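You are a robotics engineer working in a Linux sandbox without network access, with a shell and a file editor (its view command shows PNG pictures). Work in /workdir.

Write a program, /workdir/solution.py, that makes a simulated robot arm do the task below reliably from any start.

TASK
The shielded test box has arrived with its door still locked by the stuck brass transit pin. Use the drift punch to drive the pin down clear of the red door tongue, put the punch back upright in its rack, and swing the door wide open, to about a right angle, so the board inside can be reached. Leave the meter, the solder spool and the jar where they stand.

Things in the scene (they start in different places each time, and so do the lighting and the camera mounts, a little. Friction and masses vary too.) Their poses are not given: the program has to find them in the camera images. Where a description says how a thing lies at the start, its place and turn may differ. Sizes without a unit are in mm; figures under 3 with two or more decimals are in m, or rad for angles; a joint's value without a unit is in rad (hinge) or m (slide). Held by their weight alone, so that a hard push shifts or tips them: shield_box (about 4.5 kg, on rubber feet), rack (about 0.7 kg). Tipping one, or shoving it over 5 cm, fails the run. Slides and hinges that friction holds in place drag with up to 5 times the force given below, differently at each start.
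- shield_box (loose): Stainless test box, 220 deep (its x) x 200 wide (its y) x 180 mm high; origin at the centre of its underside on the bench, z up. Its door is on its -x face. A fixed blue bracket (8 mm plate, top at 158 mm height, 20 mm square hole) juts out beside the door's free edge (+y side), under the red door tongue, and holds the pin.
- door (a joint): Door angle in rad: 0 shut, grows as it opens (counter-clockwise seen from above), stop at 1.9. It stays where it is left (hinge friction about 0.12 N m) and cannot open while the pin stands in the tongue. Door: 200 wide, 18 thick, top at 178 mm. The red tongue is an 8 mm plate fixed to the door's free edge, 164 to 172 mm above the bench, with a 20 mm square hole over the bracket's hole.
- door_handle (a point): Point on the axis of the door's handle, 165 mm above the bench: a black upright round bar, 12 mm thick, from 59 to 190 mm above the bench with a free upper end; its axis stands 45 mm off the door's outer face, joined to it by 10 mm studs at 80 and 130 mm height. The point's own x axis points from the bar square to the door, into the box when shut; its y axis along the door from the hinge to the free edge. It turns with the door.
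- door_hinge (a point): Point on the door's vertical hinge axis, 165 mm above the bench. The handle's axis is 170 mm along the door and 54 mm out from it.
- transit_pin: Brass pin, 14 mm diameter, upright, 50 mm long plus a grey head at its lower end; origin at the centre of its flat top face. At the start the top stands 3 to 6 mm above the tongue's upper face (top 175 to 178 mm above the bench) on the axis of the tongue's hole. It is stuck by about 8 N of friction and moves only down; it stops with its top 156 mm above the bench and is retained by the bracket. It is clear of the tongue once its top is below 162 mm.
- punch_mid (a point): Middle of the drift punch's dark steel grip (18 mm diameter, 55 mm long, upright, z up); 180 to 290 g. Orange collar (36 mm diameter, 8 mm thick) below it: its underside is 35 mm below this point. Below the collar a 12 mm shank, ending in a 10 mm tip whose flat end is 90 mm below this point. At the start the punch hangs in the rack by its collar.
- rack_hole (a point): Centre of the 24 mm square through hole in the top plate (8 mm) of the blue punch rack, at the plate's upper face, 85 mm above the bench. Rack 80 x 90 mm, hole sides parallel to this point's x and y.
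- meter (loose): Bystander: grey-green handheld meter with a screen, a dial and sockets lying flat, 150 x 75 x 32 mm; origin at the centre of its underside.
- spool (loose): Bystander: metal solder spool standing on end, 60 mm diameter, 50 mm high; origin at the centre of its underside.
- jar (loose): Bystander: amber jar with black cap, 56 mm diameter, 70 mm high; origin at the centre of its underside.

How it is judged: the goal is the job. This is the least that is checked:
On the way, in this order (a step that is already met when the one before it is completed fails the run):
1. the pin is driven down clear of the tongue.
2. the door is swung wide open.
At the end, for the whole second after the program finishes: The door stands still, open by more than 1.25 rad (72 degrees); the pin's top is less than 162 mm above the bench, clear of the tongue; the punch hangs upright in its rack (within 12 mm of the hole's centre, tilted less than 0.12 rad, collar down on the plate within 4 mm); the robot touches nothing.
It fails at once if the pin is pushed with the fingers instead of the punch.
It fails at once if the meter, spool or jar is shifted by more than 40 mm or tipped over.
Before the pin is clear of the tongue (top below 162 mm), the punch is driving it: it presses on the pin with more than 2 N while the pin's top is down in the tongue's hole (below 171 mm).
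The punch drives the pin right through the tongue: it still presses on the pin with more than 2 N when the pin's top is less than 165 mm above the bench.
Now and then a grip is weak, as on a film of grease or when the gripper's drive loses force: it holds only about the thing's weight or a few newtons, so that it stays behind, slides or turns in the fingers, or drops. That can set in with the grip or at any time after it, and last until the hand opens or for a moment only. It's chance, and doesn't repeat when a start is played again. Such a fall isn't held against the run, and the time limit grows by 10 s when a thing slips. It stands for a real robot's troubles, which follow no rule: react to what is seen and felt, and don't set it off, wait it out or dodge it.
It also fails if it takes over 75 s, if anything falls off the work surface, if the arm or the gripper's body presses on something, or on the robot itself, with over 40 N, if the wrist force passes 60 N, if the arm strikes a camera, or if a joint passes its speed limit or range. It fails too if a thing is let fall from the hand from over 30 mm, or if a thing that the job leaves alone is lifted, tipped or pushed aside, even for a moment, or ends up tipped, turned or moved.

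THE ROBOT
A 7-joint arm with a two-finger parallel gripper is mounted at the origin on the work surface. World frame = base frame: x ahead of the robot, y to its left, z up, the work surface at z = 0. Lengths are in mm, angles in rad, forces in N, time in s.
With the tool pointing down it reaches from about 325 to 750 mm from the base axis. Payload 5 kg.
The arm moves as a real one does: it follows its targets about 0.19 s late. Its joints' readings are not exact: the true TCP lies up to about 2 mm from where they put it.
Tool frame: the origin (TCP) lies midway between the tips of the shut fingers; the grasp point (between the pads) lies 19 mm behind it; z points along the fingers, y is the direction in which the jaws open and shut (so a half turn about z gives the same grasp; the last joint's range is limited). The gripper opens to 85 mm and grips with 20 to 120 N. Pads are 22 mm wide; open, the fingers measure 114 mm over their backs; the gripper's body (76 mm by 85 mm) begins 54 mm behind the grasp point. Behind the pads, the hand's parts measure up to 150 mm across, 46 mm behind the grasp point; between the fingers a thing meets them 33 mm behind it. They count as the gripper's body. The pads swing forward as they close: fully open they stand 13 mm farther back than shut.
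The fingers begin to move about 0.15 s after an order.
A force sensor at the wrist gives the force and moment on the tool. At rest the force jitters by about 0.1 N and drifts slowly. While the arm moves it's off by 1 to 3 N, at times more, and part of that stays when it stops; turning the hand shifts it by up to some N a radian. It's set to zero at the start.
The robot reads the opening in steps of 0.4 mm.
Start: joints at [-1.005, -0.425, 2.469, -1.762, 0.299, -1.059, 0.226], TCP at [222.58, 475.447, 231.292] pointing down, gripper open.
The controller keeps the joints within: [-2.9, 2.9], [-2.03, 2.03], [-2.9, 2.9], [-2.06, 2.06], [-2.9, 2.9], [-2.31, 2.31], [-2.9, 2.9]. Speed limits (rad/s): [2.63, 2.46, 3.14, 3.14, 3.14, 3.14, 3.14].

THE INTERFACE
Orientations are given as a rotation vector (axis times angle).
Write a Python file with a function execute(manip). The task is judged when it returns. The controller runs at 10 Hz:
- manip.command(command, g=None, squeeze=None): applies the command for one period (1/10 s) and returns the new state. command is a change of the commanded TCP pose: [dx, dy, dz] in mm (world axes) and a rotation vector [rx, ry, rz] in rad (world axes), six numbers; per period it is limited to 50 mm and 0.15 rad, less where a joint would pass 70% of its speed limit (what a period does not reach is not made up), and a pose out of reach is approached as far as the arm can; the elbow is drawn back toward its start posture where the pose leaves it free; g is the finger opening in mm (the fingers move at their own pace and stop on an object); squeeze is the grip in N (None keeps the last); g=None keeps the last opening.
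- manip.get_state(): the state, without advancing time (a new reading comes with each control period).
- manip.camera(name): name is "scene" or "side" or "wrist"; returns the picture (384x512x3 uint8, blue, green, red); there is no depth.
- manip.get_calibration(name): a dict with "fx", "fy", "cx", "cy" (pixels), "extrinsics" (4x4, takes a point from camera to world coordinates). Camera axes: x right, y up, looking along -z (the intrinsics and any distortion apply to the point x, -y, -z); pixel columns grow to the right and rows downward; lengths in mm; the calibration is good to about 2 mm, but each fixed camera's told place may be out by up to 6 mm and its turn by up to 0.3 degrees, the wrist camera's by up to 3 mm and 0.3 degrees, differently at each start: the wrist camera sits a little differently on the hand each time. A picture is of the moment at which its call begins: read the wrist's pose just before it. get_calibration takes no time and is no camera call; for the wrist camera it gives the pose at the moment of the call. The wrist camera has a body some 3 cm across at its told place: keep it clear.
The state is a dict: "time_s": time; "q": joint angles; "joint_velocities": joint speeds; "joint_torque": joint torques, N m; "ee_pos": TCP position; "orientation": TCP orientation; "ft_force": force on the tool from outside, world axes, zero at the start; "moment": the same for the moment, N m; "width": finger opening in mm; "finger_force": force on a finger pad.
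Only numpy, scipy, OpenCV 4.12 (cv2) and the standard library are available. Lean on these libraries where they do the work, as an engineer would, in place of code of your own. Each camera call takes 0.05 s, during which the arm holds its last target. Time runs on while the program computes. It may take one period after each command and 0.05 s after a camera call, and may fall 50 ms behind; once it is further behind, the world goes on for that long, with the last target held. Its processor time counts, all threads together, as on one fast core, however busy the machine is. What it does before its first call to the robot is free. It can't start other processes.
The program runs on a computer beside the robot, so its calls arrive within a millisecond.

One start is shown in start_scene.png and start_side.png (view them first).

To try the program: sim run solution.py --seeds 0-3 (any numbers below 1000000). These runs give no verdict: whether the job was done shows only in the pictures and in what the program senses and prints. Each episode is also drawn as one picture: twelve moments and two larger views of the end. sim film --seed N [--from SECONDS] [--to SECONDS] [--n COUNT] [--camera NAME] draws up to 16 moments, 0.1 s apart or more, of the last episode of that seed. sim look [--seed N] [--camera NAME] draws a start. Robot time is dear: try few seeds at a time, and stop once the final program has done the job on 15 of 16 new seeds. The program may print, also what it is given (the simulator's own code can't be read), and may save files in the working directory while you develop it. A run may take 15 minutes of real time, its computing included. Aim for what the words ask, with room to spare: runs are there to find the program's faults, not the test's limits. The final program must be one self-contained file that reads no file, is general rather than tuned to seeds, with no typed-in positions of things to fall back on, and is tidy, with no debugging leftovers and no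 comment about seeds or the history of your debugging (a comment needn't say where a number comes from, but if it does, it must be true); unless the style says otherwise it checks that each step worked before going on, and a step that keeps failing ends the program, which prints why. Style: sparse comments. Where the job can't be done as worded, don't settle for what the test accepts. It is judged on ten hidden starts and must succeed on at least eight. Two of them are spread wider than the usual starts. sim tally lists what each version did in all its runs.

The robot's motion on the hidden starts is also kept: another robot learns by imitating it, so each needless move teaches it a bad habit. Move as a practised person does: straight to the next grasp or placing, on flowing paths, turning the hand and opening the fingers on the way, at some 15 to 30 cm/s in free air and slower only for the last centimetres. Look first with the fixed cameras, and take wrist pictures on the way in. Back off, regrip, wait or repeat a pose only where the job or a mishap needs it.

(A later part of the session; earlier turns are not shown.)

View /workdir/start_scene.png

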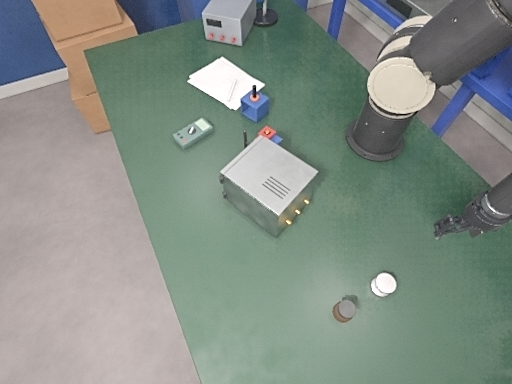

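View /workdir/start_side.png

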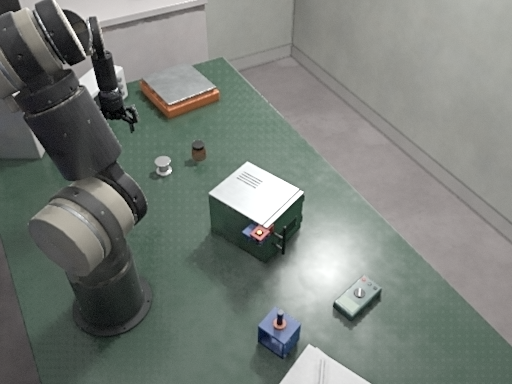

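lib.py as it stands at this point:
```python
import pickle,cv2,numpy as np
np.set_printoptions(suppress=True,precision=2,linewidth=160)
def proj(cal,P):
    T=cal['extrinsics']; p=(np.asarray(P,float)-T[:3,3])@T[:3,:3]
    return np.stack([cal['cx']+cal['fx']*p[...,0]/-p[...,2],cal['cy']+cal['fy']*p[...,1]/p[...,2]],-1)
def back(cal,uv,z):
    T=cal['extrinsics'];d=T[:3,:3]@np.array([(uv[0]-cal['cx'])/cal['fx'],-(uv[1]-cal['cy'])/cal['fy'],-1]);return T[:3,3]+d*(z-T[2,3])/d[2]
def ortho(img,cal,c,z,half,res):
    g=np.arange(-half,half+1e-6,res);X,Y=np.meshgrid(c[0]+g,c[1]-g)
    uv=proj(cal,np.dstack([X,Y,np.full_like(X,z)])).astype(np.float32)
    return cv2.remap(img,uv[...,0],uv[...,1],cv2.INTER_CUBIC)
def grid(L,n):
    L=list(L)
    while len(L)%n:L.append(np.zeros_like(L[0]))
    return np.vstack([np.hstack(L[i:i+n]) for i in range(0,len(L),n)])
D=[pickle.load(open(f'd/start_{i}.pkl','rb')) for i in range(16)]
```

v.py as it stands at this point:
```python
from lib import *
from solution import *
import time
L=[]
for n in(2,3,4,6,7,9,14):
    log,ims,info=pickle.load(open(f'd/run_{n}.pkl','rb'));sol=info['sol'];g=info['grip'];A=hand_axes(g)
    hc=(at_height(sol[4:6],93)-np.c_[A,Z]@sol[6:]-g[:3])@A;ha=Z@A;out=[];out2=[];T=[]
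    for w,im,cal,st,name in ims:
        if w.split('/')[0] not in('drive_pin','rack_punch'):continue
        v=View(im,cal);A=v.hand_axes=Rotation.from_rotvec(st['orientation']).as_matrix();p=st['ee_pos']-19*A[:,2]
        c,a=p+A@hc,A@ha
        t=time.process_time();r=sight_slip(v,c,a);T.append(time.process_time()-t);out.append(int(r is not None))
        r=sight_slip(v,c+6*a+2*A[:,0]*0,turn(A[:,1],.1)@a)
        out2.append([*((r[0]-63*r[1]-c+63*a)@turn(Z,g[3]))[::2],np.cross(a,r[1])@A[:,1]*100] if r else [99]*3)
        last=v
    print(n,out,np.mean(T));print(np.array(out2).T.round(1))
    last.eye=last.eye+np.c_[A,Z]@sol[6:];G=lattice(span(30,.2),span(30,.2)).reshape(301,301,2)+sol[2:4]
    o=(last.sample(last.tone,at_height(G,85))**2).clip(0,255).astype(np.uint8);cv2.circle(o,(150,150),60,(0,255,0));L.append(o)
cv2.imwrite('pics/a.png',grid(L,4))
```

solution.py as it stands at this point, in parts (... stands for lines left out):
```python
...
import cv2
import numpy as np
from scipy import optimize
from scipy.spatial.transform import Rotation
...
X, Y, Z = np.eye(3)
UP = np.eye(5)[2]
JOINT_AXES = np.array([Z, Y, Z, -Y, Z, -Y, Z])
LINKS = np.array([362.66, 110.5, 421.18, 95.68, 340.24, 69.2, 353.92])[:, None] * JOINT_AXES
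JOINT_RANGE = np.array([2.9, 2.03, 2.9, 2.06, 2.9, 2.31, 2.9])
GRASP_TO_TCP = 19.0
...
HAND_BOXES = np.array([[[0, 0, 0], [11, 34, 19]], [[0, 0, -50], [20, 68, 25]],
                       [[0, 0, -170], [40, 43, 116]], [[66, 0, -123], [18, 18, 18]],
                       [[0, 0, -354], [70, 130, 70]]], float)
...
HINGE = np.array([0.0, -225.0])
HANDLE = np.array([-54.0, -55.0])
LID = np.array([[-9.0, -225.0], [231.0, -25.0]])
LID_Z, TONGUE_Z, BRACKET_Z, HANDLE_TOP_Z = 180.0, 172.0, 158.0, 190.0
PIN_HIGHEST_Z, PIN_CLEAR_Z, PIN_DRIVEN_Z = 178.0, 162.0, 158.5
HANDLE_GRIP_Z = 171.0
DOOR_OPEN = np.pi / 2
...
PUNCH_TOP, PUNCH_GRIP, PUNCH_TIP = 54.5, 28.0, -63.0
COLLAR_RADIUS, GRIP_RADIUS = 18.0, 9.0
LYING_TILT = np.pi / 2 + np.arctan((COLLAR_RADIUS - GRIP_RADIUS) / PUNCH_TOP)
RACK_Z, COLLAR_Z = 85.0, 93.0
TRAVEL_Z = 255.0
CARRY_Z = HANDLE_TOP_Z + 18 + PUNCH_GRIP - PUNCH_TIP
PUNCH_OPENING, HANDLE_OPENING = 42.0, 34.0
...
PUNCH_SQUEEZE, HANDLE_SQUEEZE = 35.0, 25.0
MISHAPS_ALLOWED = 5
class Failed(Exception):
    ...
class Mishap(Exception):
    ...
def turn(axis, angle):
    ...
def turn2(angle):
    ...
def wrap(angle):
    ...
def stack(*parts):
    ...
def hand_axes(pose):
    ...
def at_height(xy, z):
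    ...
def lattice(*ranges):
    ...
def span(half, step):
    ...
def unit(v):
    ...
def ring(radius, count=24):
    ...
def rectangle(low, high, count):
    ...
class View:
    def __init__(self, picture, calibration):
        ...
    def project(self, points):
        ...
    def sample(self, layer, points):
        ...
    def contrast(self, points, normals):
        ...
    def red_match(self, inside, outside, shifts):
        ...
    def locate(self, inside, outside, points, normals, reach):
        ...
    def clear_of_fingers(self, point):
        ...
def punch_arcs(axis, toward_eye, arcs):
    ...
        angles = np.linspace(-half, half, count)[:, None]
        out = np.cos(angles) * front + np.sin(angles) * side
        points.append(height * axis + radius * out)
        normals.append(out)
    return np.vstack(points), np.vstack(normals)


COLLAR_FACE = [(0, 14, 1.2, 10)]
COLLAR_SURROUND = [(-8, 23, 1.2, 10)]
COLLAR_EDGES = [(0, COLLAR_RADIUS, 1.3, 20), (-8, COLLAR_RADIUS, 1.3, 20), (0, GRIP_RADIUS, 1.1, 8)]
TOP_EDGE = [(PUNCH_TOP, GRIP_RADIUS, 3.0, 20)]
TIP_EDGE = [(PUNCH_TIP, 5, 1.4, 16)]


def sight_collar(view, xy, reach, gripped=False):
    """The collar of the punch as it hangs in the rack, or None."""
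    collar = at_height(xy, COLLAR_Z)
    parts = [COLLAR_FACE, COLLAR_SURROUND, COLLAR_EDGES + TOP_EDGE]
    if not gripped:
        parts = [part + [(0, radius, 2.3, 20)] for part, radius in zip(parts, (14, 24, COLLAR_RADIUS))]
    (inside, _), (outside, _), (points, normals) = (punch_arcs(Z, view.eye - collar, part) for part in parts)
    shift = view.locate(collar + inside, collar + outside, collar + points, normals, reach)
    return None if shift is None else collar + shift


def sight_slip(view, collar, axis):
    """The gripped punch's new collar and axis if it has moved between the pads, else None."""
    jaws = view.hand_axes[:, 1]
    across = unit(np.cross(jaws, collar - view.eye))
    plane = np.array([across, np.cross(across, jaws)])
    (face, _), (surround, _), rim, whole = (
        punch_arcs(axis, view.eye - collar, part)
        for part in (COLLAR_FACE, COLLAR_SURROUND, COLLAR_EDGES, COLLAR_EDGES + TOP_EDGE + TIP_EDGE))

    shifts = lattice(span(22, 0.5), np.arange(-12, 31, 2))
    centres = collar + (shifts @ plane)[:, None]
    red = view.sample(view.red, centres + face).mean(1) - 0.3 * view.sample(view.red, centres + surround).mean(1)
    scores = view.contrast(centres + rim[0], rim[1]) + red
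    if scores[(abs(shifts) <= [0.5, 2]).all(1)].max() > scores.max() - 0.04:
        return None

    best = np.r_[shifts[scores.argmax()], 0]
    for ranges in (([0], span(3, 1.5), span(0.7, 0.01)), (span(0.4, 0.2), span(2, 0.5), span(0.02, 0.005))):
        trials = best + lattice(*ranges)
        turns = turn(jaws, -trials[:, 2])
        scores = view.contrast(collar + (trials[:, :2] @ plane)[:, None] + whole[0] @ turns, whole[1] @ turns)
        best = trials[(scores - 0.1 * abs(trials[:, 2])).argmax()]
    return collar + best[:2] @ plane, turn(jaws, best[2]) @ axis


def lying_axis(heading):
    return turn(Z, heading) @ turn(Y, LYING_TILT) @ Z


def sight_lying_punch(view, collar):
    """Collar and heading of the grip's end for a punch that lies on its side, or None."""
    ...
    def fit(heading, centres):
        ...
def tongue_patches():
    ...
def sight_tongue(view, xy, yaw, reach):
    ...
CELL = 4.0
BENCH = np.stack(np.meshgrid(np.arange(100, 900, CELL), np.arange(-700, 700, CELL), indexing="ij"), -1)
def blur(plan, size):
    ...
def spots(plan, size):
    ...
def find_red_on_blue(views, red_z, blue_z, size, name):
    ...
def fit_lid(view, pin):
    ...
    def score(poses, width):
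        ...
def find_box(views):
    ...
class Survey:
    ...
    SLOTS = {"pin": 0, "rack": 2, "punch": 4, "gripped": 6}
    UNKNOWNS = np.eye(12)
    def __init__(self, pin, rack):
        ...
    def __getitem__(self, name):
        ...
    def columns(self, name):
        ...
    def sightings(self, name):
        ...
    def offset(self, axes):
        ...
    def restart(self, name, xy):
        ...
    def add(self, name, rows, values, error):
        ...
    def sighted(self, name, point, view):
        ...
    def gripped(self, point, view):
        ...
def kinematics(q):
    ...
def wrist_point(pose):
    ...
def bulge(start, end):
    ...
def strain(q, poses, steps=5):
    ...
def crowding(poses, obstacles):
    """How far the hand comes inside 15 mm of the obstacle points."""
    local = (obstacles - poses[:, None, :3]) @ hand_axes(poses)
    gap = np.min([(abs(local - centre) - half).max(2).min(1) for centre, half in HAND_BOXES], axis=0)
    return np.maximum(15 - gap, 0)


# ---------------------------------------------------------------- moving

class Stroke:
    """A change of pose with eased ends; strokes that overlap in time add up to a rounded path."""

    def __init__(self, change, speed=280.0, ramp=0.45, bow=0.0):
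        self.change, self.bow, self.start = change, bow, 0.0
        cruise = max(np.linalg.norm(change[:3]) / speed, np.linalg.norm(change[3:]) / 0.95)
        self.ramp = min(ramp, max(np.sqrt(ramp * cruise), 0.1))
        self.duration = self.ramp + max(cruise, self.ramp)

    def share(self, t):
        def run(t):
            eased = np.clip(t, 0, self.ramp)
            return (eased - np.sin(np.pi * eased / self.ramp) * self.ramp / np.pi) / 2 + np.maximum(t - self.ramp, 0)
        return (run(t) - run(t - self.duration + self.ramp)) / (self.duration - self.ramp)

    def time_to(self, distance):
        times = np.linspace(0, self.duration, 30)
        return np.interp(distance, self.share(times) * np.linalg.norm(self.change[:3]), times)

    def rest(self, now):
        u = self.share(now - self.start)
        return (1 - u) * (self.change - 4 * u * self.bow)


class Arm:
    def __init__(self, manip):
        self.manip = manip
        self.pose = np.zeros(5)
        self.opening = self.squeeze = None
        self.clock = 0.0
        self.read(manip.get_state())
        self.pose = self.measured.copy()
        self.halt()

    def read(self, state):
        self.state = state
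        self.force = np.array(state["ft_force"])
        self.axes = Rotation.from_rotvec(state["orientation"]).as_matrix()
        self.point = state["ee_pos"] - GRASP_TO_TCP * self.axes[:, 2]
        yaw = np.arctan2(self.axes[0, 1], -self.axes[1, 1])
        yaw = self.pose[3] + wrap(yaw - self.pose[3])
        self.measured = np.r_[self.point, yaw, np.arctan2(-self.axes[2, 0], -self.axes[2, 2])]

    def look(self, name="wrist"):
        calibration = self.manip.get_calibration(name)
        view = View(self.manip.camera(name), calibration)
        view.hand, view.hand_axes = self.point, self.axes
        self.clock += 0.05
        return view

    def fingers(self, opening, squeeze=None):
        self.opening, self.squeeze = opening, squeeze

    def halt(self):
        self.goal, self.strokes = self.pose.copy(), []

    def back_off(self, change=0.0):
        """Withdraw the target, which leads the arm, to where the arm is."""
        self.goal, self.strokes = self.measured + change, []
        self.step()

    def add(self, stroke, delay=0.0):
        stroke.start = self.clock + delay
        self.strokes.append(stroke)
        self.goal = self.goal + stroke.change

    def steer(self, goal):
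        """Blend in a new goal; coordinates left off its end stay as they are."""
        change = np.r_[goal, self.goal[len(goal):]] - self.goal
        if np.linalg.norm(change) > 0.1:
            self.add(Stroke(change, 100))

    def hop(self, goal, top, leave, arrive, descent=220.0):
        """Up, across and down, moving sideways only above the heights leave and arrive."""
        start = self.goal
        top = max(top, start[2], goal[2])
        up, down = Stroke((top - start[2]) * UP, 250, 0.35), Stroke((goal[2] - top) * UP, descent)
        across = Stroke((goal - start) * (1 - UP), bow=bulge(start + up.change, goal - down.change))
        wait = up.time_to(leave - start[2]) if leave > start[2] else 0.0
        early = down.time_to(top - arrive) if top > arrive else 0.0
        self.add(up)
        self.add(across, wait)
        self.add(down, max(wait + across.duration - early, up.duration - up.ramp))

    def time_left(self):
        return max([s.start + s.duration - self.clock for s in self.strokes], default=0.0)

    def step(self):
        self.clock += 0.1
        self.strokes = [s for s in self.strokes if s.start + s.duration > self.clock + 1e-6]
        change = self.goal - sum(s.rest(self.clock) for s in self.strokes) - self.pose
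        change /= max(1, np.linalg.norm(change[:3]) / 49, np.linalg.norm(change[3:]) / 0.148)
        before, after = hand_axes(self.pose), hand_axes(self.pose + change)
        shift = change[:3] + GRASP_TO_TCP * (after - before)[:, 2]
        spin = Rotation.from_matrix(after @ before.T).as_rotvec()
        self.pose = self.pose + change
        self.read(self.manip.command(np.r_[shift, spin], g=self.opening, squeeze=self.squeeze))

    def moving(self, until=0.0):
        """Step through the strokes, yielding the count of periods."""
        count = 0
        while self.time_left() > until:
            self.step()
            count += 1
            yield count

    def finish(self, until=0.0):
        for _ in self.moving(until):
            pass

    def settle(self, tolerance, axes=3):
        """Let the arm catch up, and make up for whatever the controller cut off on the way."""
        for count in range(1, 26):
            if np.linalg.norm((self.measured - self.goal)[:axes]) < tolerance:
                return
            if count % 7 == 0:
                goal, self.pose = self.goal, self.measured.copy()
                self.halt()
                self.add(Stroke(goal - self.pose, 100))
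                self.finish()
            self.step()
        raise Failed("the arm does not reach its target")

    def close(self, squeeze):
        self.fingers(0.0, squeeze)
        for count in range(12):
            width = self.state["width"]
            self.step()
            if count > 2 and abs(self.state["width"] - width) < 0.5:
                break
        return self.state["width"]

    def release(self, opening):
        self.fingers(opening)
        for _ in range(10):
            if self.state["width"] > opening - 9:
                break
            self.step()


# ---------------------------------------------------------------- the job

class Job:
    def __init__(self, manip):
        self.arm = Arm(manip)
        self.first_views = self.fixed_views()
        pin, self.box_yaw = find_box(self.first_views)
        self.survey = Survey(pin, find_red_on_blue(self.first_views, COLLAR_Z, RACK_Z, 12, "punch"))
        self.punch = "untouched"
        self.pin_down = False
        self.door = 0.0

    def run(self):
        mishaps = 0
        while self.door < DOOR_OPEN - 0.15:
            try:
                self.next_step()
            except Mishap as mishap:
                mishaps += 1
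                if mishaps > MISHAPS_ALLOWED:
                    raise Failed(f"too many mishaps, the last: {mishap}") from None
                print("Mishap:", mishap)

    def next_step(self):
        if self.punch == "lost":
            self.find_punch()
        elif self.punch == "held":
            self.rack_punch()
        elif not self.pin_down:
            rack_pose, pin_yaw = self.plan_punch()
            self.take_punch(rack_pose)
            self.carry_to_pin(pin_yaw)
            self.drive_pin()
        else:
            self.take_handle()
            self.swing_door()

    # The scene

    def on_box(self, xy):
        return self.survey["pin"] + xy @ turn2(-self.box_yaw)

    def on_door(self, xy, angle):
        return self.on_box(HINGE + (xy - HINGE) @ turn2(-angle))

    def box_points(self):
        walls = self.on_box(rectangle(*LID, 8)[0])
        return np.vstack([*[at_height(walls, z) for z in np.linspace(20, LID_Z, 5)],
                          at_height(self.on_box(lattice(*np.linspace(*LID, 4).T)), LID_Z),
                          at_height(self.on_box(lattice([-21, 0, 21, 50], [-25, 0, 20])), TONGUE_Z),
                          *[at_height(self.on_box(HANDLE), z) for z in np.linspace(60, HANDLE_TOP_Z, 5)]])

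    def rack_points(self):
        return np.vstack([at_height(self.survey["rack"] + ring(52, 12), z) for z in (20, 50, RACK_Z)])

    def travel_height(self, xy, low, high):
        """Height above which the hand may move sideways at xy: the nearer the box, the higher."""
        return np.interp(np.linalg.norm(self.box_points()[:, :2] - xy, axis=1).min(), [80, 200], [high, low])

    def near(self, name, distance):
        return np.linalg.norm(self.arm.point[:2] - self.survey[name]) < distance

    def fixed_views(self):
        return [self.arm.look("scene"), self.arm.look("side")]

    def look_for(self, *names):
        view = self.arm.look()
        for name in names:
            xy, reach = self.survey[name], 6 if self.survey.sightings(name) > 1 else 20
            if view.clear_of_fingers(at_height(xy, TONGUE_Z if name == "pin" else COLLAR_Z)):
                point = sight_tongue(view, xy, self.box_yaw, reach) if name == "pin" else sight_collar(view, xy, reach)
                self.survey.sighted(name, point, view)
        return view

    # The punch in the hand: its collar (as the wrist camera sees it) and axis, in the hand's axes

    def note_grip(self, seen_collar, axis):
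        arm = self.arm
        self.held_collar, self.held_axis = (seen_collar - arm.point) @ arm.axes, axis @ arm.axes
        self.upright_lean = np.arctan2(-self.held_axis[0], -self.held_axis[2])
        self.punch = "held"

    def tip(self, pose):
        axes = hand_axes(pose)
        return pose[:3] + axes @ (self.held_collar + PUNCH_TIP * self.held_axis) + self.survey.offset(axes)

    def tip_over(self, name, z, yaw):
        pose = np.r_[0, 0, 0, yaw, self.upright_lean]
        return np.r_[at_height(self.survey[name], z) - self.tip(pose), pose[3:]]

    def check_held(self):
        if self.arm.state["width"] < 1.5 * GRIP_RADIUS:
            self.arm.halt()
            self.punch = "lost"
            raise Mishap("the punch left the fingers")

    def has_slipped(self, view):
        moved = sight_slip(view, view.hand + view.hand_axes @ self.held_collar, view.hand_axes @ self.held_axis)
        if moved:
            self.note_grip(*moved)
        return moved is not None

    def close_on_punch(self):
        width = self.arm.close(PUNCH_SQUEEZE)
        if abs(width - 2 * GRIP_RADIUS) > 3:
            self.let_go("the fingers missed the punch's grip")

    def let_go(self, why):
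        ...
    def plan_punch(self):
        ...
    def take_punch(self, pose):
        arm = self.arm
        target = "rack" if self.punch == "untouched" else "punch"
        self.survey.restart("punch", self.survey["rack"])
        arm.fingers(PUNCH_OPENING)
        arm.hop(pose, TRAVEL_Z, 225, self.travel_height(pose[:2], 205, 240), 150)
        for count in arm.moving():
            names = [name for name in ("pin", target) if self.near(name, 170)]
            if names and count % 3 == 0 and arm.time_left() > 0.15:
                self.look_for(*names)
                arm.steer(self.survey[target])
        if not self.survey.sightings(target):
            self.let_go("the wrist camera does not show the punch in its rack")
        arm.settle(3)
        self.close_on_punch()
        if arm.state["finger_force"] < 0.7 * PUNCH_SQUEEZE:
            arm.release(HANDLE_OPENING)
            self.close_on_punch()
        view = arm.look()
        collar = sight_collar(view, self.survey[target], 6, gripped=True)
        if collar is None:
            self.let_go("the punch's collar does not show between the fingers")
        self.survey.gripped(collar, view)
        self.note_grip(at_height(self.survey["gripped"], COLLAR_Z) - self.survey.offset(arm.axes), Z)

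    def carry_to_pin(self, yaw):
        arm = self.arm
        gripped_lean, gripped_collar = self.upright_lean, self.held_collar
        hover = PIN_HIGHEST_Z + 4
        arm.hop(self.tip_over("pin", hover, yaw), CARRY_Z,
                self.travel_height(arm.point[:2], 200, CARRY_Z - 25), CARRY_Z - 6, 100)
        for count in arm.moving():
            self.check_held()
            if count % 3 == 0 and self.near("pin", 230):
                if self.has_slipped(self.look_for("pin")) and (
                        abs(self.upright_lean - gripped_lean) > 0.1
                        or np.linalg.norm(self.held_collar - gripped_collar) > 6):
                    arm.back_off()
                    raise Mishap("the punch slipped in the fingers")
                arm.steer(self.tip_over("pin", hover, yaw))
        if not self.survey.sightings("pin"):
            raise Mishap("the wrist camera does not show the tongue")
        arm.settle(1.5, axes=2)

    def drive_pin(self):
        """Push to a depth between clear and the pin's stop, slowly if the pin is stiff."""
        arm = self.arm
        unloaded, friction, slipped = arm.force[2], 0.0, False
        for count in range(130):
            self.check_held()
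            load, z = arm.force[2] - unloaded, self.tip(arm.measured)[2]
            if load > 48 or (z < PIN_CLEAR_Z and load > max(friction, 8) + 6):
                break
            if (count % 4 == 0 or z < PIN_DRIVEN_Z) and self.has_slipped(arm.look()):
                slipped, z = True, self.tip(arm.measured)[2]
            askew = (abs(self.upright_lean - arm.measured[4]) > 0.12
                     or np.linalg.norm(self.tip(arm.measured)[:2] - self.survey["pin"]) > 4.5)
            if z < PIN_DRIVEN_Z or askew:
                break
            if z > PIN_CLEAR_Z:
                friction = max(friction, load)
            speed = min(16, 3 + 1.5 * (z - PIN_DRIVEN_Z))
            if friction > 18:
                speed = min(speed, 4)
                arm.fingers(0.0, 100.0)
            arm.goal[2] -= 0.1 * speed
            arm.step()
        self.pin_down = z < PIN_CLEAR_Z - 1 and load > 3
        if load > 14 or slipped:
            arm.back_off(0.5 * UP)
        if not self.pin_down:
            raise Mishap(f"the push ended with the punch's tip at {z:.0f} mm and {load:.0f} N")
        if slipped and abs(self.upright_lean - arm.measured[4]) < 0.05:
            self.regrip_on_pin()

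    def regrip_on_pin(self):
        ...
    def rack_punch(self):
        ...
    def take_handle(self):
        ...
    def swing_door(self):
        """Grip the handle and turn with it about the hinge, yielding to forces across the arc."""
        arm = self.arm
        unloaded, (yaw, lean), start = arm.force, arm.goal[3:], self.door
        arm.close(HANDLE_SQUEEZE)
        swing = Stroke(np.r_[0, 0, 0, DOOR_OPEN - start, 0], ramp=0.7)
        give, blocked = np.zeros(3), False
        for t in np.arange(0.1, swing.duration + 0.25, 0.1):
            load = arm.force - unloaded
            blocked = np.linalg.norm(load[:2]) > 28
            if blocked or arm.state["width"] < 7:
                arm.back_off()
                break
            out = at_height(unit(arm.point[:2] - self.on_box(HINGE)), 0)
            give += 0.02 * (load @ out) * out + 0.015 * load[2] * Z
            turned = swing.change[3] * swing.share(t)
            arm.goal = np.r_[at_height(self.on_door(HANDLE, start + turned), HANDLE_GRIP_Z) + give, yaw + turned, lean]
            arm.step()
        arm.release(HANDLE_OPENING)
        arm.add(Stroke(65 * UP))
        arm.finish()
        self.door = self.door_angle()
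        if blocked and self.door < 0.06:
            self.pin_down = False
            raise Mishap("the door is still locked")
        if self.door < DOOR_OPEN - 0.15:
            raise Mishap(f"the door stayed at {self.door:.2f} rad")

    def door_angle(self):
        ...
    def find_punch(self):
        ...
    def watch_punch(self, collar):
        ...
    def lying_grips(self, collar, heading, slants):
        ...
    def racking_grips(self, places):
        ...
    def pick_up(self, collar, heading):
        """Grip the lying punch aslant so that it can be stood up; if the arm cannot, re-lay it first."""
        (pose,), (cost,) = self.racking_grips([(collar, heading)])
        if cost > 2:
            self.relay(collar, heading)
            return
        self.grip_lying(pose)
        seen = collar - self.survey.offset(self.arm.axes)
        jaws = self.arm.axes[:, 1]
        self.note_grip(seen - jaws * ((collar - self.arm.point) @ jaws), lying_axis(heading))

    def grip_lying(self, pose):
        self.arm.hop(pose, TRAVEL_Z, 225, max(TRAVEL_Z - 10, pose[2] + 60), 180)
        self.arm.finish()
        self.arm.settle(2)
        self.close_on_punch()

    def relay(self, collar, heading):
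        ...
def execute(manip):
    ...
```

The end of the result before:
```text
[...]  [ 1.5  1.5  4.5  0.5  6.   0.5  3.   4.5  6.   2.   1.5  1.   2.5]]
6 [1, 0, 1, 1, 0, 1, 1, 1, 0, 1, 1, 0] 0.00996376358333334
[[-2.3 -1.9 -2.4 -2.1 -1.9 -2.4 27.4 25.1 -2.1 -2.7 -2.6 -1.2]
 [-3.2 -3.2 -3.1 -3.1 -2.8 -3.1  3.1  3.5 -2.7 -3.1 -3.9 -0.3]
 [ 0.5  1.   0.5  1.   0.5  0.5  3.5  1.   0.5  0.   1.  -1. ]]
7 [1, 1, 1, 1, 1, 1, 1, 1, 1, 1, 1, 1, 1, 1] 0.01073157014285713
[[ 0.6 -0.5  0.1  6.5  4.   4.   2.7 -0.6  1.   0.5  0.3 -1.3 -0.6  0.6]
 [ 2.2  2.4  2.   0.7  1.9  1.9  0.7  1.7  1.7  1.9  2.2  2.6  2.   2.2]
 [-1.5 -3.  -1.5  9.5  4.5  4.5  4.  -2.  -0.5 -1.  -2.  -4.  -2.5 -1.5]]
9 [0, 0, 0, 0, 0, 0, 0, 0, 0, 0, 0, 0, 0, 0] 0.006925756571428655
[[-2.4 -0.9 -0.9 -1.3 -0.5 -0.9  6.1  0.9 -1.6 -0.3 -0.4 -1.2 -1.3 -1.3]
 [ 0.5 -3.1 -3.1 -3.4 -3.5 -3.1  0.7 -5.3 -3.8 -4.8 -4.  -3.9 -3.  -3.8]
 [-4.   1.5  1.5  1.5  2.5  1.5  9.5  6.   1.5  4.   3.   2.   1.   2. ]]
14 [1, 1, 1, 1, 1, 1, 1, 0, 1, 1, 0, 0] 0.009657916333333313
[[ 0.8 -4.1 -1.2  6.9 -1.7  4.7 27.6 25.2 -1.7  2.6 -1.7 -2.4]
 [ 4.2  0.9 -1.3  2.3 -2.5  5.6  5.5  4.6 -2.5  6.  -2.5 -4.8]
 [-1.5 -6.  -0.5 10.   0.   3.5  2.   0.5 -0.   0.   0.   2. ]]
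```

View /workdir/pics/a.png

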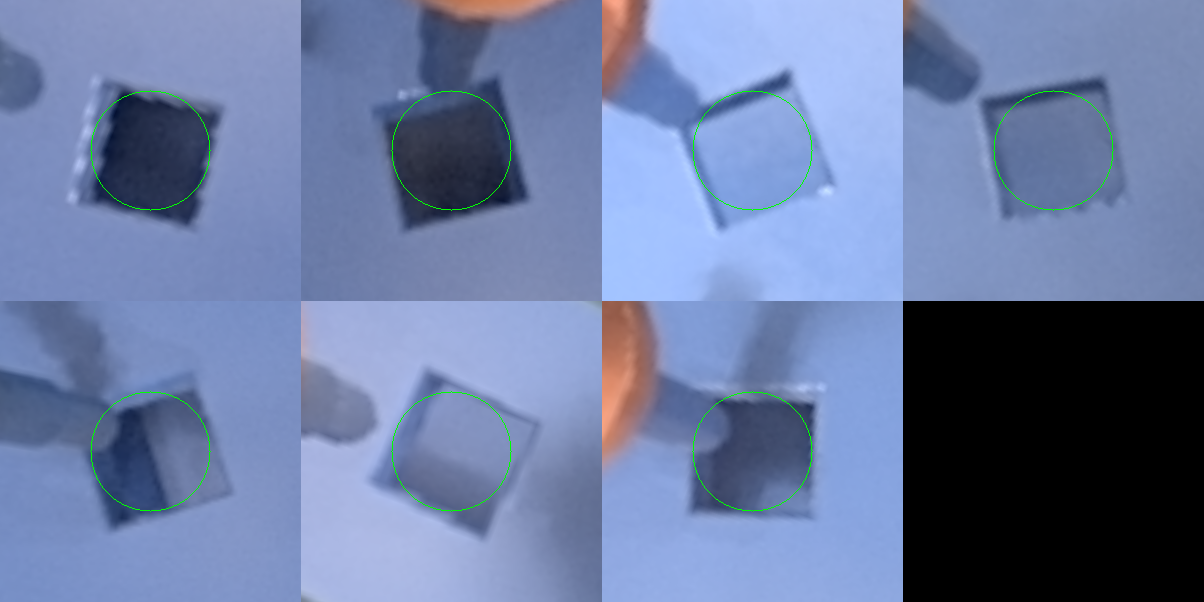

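```bash
cd /workdir; cat > v.py <<'E'
from lib import *
from solution import *
L=[]
for n in(2,4,6,14):
    log,ims,info=pickle.load(open(f'd/run_{n}.pkl','rb'));sol=info['sol'];g=info['grip'];A=hand_axes(g)
    hc=(at_height(sol[4:6],93)-np.c_[A,Z]@sol[6:]-g[:3])@A;ha=Z@A
    I=[i for i in ims if i[4]=='wrist' and 14<i[3]['width']<19]
    for k,(w,im,cal,st,name) in enumerate([I[j] for j in(0,0,1,3,7,9,-2,-1)]):
        v=View(im,cal);A=Rotation.from_rotvec(st['orientation']).as_matrix();p=st['ee_pos']-19*A[:,2];c,a=p+A@hc,A@ha
        o=cv2.resize(im[160:325,215:295],None,fx=3,fy=3,interpolation=cv2.INTER_CUBIC)
        if k==0:
            for u in (v.project(c+punch_arcs(a,v.eye-c,COLLAR_EDGES+TOP_EDGE+TIP_EDGE)[0])-[215,160])*3+1:cv2.circle(o,tuple(u.round().astype(int)),1,(0,255,0),-1)
        L.append(o)
cv2.imwrite('pics/a.png',grid(L,8))
E
python v.py
```

View /workdir/pics/a.png

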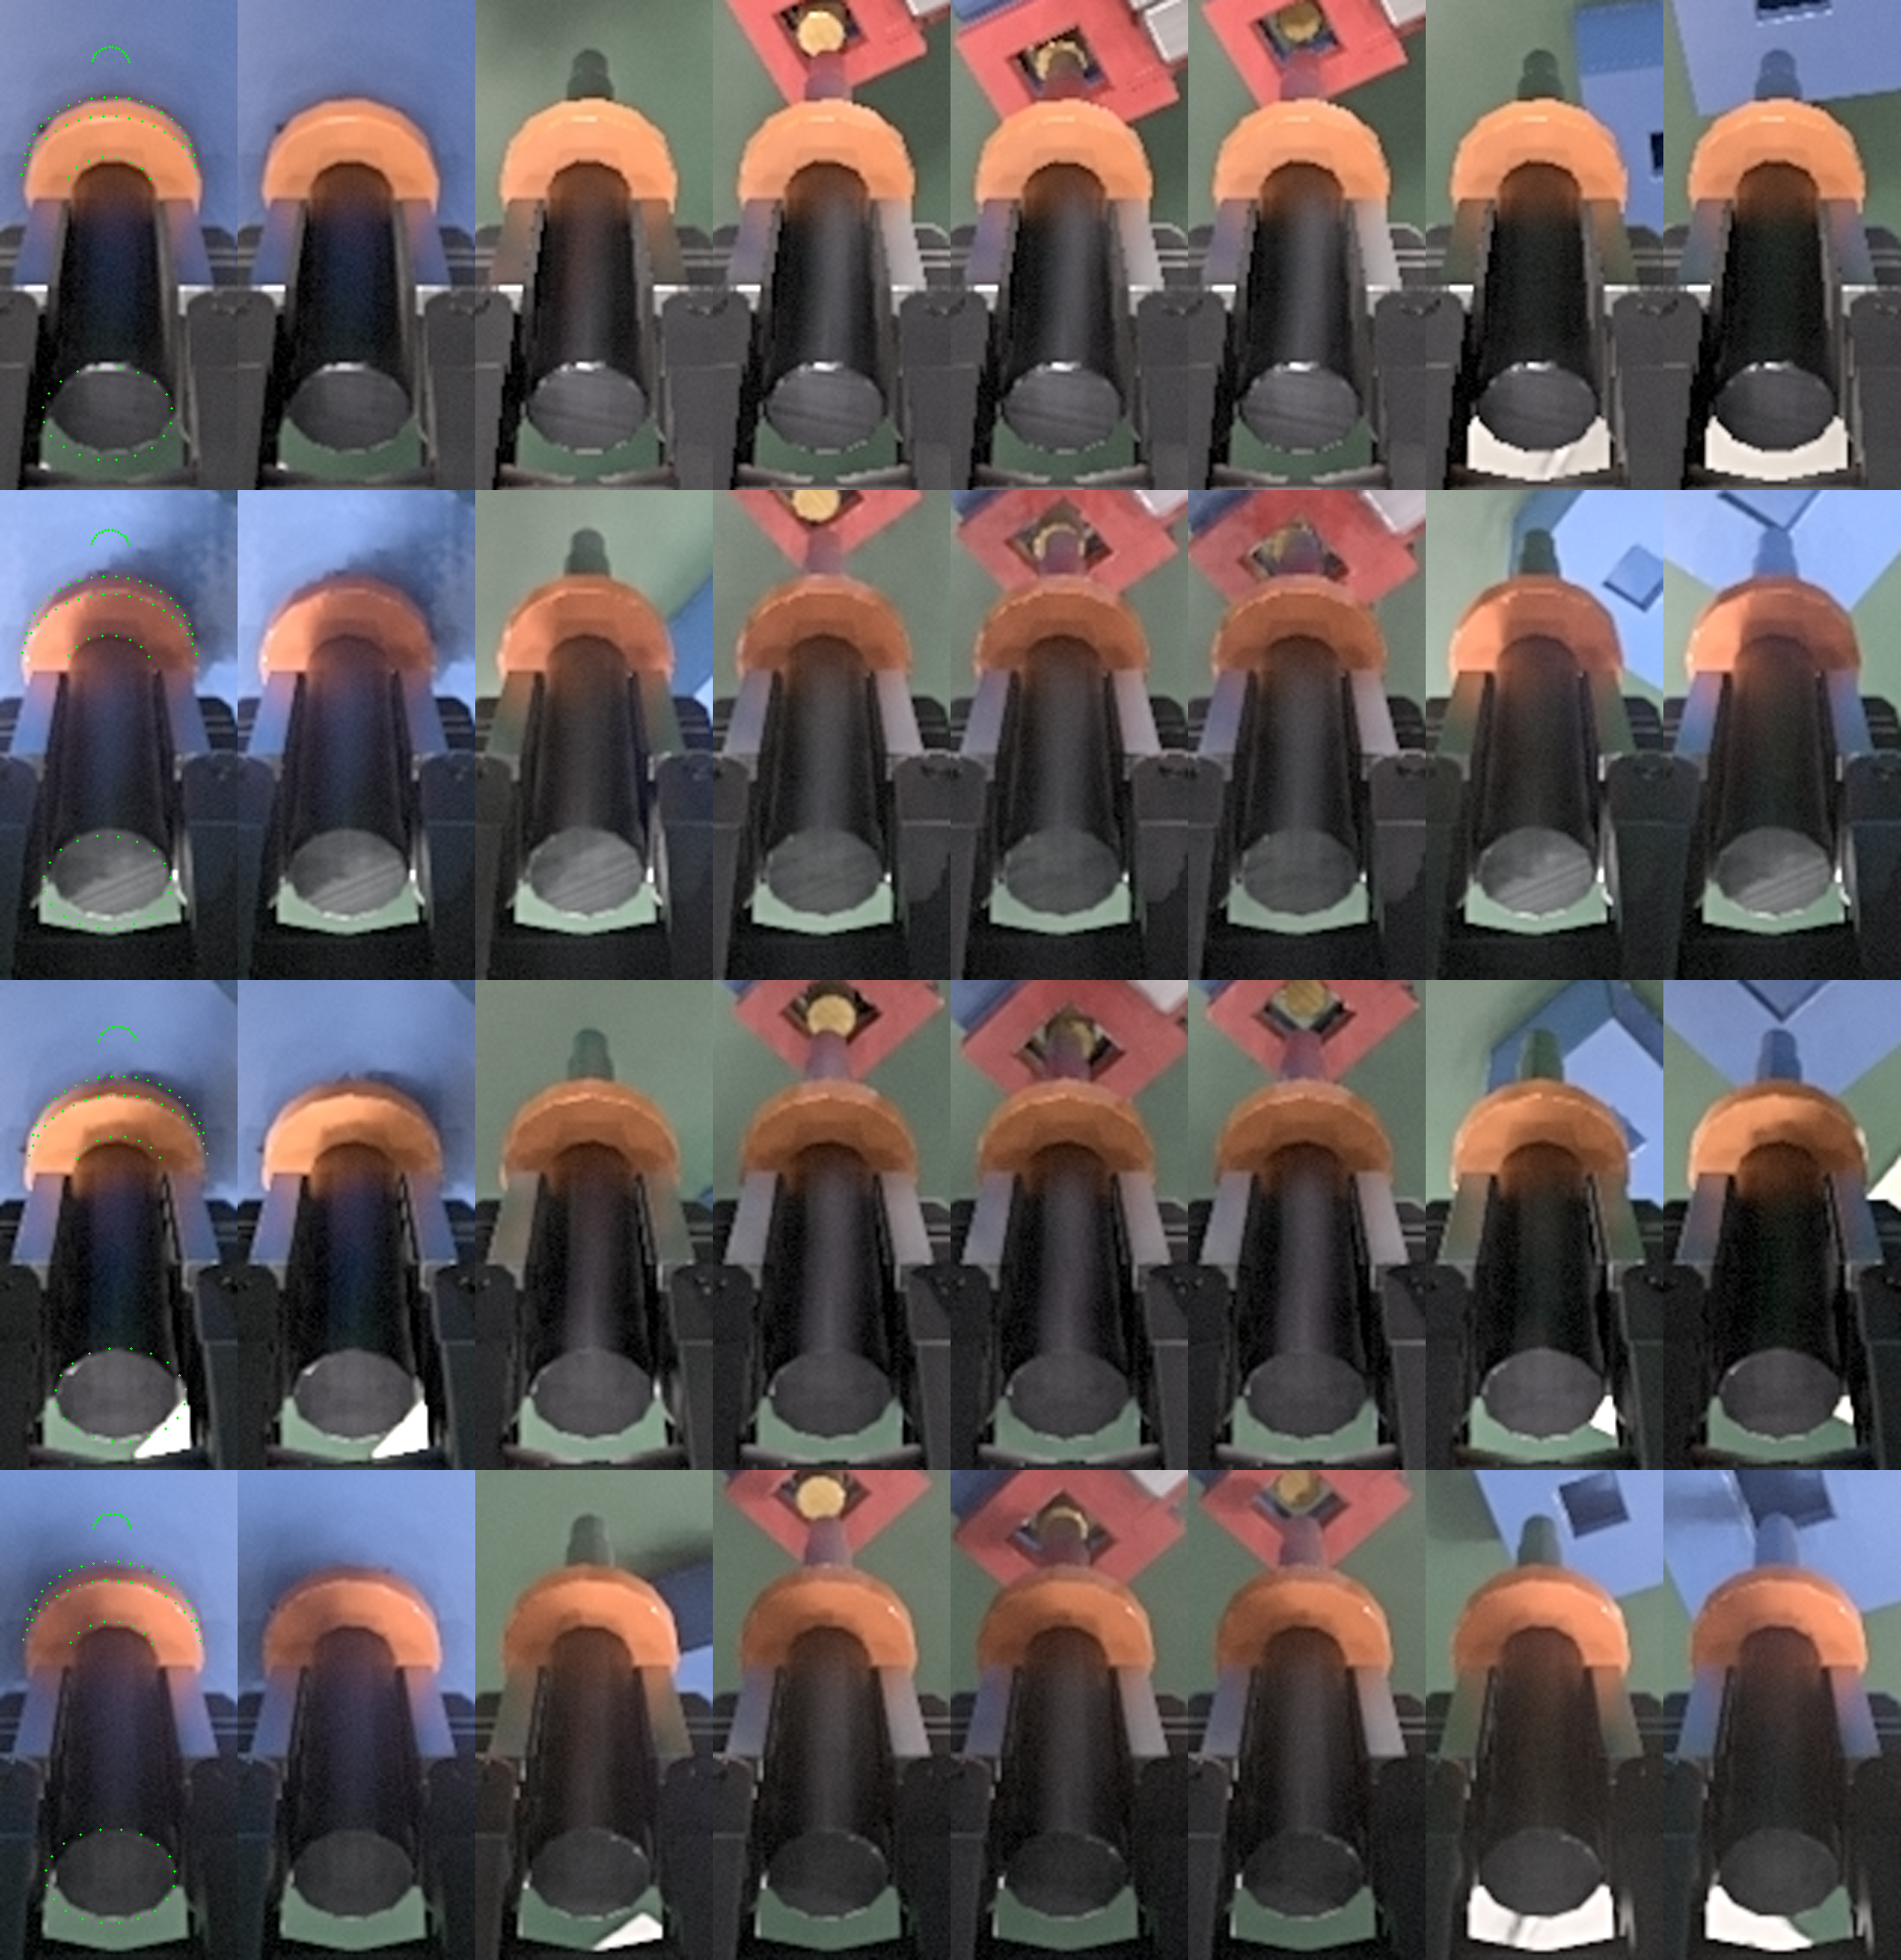

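```bash
cd /workdir; cat > ed.py <<'E'
s=open('solution.py').read()
def between(a,b,new):
    global s
    i=s.index(a);j=s.index(b,i) if b else len(s);s=s[:i]+new+s[j:]
def rep(a,b):
    global s
    assert a in s,a
    s=s.replace(a,b)
def save(): open('solution.py','w').write(s)
E
python - <<'E'
from ed import *
between("COLLAR_FACE =","def sight_collar",'''COLLAR_FACE = [(0, 14, 1.2, 10)]
COLLAR_SURROUND = [(-8, 23, 1.2, 10)]
COLLAR_EDGES = [(0, 17.5, 1.3, 14), (-8, 17.5, 1.3, 14)]
GRIP_FOOT_EDGE = [(0, 8.7, 1.0, 10)]
GRIP_TOP_EDGE = [(PUNCH_TOP, 8.5, 3.0, 20)]


''')
rep("COLLAR_EDGES + TOP_EDGE]","COLLAR_EDGES + GRIP_FOOT_EDGE + GRIP_TOP_EDGE]")
rep("(14, 24, COLLAR_RADIUS)","(14, 24, 17.5)")
between("def sight_slip","def lying_axis",'''class Grip:
    """The punch in the hand's axes, as the wrist camera sees it; it may slide and turn between the pads."""

    def __init__(self, view, collar, axis):
        self.first_collar, self.first_axis = (collar - view.hand) @ view.hand_axes, axis @ view.hand_axes
        self.zero = self.best_fit(view, lattice(span(3, 0.25), span(0.06, 0.005)))[0]
        self.slip = np.zeros(2)

    def tip(self):
        return turn(Y, self.slip[1]) @ (self.first_collar + (PUNCH_TIP + self.slip[0]) * self.first_axis)

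    def upright_lean(self):
        return np.arctan2(-self.first_axis[0], -self.first_axis[2]) + self.slip[1]

    def best_fit(self, view, slips):
        toward_eye = (view.eye - view.hand) @ view.hand_axes - self.first_collar
        axes = turn(Y, -slips[:, 1]) @ view.hand_axes.T
        collars = self.first_collar + slips[:, :1, None] * self.first_axis

        def placed(arcs):
            points, normals = punch_arcs(self.first_axis, toward_eye, arcs)
            return view.hand + (collars + points) @ axes, normals @ axes

        scores = (view.contrast(*placed(GRIP_FOOT_EDGE)) + view.contrast(*placed(GRIP_TOP_EDGE))
                  + 0.5 * view.contrast(*placed(COLLAR_EDGES[:1]))
                  + 2 * view.sample(view.red, placed(COLLAR_FACE)[0]).mean(1)
                  - 0.15 * view.sample(view.tone, placed([(4, GRIP_RADIUS, 0.8, 4)])[0])[..., 2].mean(1)
                  - 0.5 * abs(slips[:, 1]))
        return slips[scores.argmax()], scores.max()

    def has_slipped(self, view):
        nearby = lattice(span(1.25, 0.25), span(0.025, 0.005))
        rough = self.best_fit(view, lattice(np.arange(-36, 12, 0.8), span(0.45, 0.018)))[0]
        fit, score = self.best_fit(view, rough + nearby)
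        if score < self.best_fit(view, self.zero + self.slip + nearby)[1] + 0.2:
            return False
        self.slip = fit - self.zero
        return True


''')
between("    # The punch in the hand: its","    def check_held",'''    # The punch in the hand

    def note_grip(self, view, collar, axis):
        self.grip = Grip(view, collar - self.survey.offset(view.hand_axes), axis)
        self.punch = "held"

    def tip(self, pose):
        axes = hand_axes(pose)
        return pose[:3] + axes @ self.grip.tip() + self.survey.offset(axes)

    def tip_over(self, name, z, yaw):
        pose = np.r_[0, 0, 0, yaw, self.grip.upright_lean()]
        return np.r_[at_height(self.survey[name], z) - self.tip(pose), pose[3:]]

    def punch_tilt(self):
        return abs(self.grip.upright_lean() - self.arm.measured[4])

''')
between("    def has_slipped(self, view):\n        moved","    def close_on_punch","")
rep("self.has_slipped(","self.grip.has_slipped(")
rep("abs(self.upright_lean - arm.measured[4])","self.punch_tilt()")
rep('''self.note_grip(at_height(self.survey["gripped"], COLLAR_Z) - self.survey.offset(arm.axes), Z)''','''self.note_grip(view, at_height(self.survey["gripped"], COLLAR_Z), Z)''')
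rep("        gripped_lean, gripped_collar = self.upright_lean, self.held_collar\n","")
between('''and (
                        abs(self.upright_lean - gripped_lean)''',"                    arm.back_off()","and (abs(self.grip.slip) > [5, 0.08]).any():\n")
between("        seen = collar - self.survey.offset","    def grip_lying",'''        jaws = self.arm.axes[:, 1]
        self.note_grip(self.arm.look(), collar - jaws * ((collar - self.arm.point) @ jaws), lying_axis(heading))

''')
rep('''        self.punch = "untouched"
''','''        self.punch = "untouched"
        self.grip = None
''')
save()
w=open('wrap.txt').read();w=w[:w.index('_ss=sight_slip')]+'''
_hs=Grip.has_slipped
def _hs2(s,view):
    r=_hs(s,view)
    if r: print('SLIP',s.slip.round(3),'at',view.hand.round())
    return r
Grip.has_slipped=_hs2
'''
open('wrap.txt','w').write(w)
E
cat > v.py <<'E'
from lib import *
from solution import *
import time
def mk(im,cal,st):
    v=View(im,cal);A=v.hand_axes=Rotation.from_rotvec(st['orientation']).as_matrix();v.hand=st['ee_pos']-19*A[:,2];return v
for n in(2,3,4,6,7,9,14):
    log,ims,info=pickle.load(open(f'd/run_{n}.pkl','rb'));sol=info['sol']
    V=[mk(*i[1:4]) for i in ims if i[4]=='wrist' and 14<i[3]['width']<19]
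    g=Grip(V[0],sight_collar(V[0],sol[2:4],6,True),Z)
    t=time.process_time();o=[int(g.has_slipped(v)) for v in V];print(n,g.zero,g.upright_lean().round(3),o,(time.process_time()-t)/len(V))
    o=[]
    for v in V:
        g.slip=np.array([3.5,0]);g.has_slipped(v);o.append(g.slip*[1,100])
    print(np.array(o).T.round(1))
E
OMP_NUM_THREADS=1 python v.py
```

```text
2 [-0.75 -0.03] 0.198 [0, 0, 0, 0, 0, 0, 0, 0, 0, 0, 0, 0, 0] 0.011870341615384618
[[ 0.2 -0.1 -0.1  0.7  0.2  0.7  0.5  0.7  0.5  0.7 -0.   0.2  0.2]
 [-0.1 -0.3  0.2  1.7  0.2  1.7 -0.3  1.2  0.2  1.2 -0.3  0.2  0.2]]
3 [ 0.5  -0.03] 0.197 [0, 0, 0, 0, 0, 0, 0, 0, 0, 0, 0, 0, 0] 0.01095567653846154
[[-0.  -0.3 -0.5 -0.3 -0.5 -0.3 -0.3 -0.3 -0.3 -0.3 -0.5 -0.  -0.3]
 [ 0.2  0.2 -0.3  0.2 -0.3  0.2  0.2  0.2 -0.3  0.2 -0.3  0.2  0.2]]
4 [-1.5  -0.03] 0.197 [0, 0, 0, 0, 0, 0, 0, 0, 0, 0, 0, 0, 0, 0] 0.011508059142857146
[[-0.1 -0.4 -0.9 -0.7 -0.7 -0.7 -0.7 -0.7 -0.9 -0.9 -0.9 -0.4 -0.4 -0.4]
 [ 0.2 -0.1 -1.1 -0.6 -0.6 -0.6 -0.6 -0.6 -1.1 -1.1 -1.1 -0.6 -0.6  0.2]]
6 [ 0.25 -0.01] 0.199 [0, 0, 0, 0, 0, 0, 0, 0, 0, 0, 0, 0, 0] 0.011981766153846145
[[-0.  -0.3 -0.3 -0.3 -0.3 -0.3 -0.3 -0.3 -0.3 -0.  -0.  -0.3 -0.3]
 [ 0.   0.   0.   0.   0.   0.   0.   0.   0.2  0.   0.  -0.3  0.2]]
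7 [ 0.25 -0.06] 0.44 [0, 0, 0, 0, 0, 0, 0, 0, 0, 0, 0, 0, 0, 0, 0] 0.01084010253333334
[[-0.  -0.3 -0.  -0.  -0.  -0.  -0.  -0.  -0.  -0.  -0.  -0.  -0.  -0.  -0.3]
 [-0.4  0.1  0.1 -0.4  0.6  0.6 -0.2 -0.4 -0.4 -0.4 -0.4 -0.2 -0.4  0.1  0.1]]
9 [ 0.25 -0.01] 0.198 [0, 0, 0, 0, 0, 0, 0, 0, 0, 0, 0, 0, 0, 0, 0] 0.010984984466666662
[[-0.  -0.3 -0.3 -0.3 -0.3 -0.  -0.3 -0.3 -0.3 -0.3 -0.3 -0.3 -0.3 -0.3 -0.3]
 [ 0.2  0.2 -0.3 -0.3 -0.3  0.2 -0.3 -0.3 -0.3 -0.3 -0.3 -0.3 -0.3 -0.3 -0.3]]
14 [ 0.25 -0.02] 0.197 [0, 0, 0, 0, 0, 0, 0, 0, 0, 0, 0, 0, 0] 0.011673317846153851
[[-0.  -0.  -0.  -0.  -0.  -0.  -0.  -0.  -0.  -0.3 -0.  -0.  -0. ]
 [ 0.2  0.2 -0.3  0.2 -0.3  0.2  0.2 -0.3 -0.3 -0.3 -0.3 -0.3  0.2]]
```

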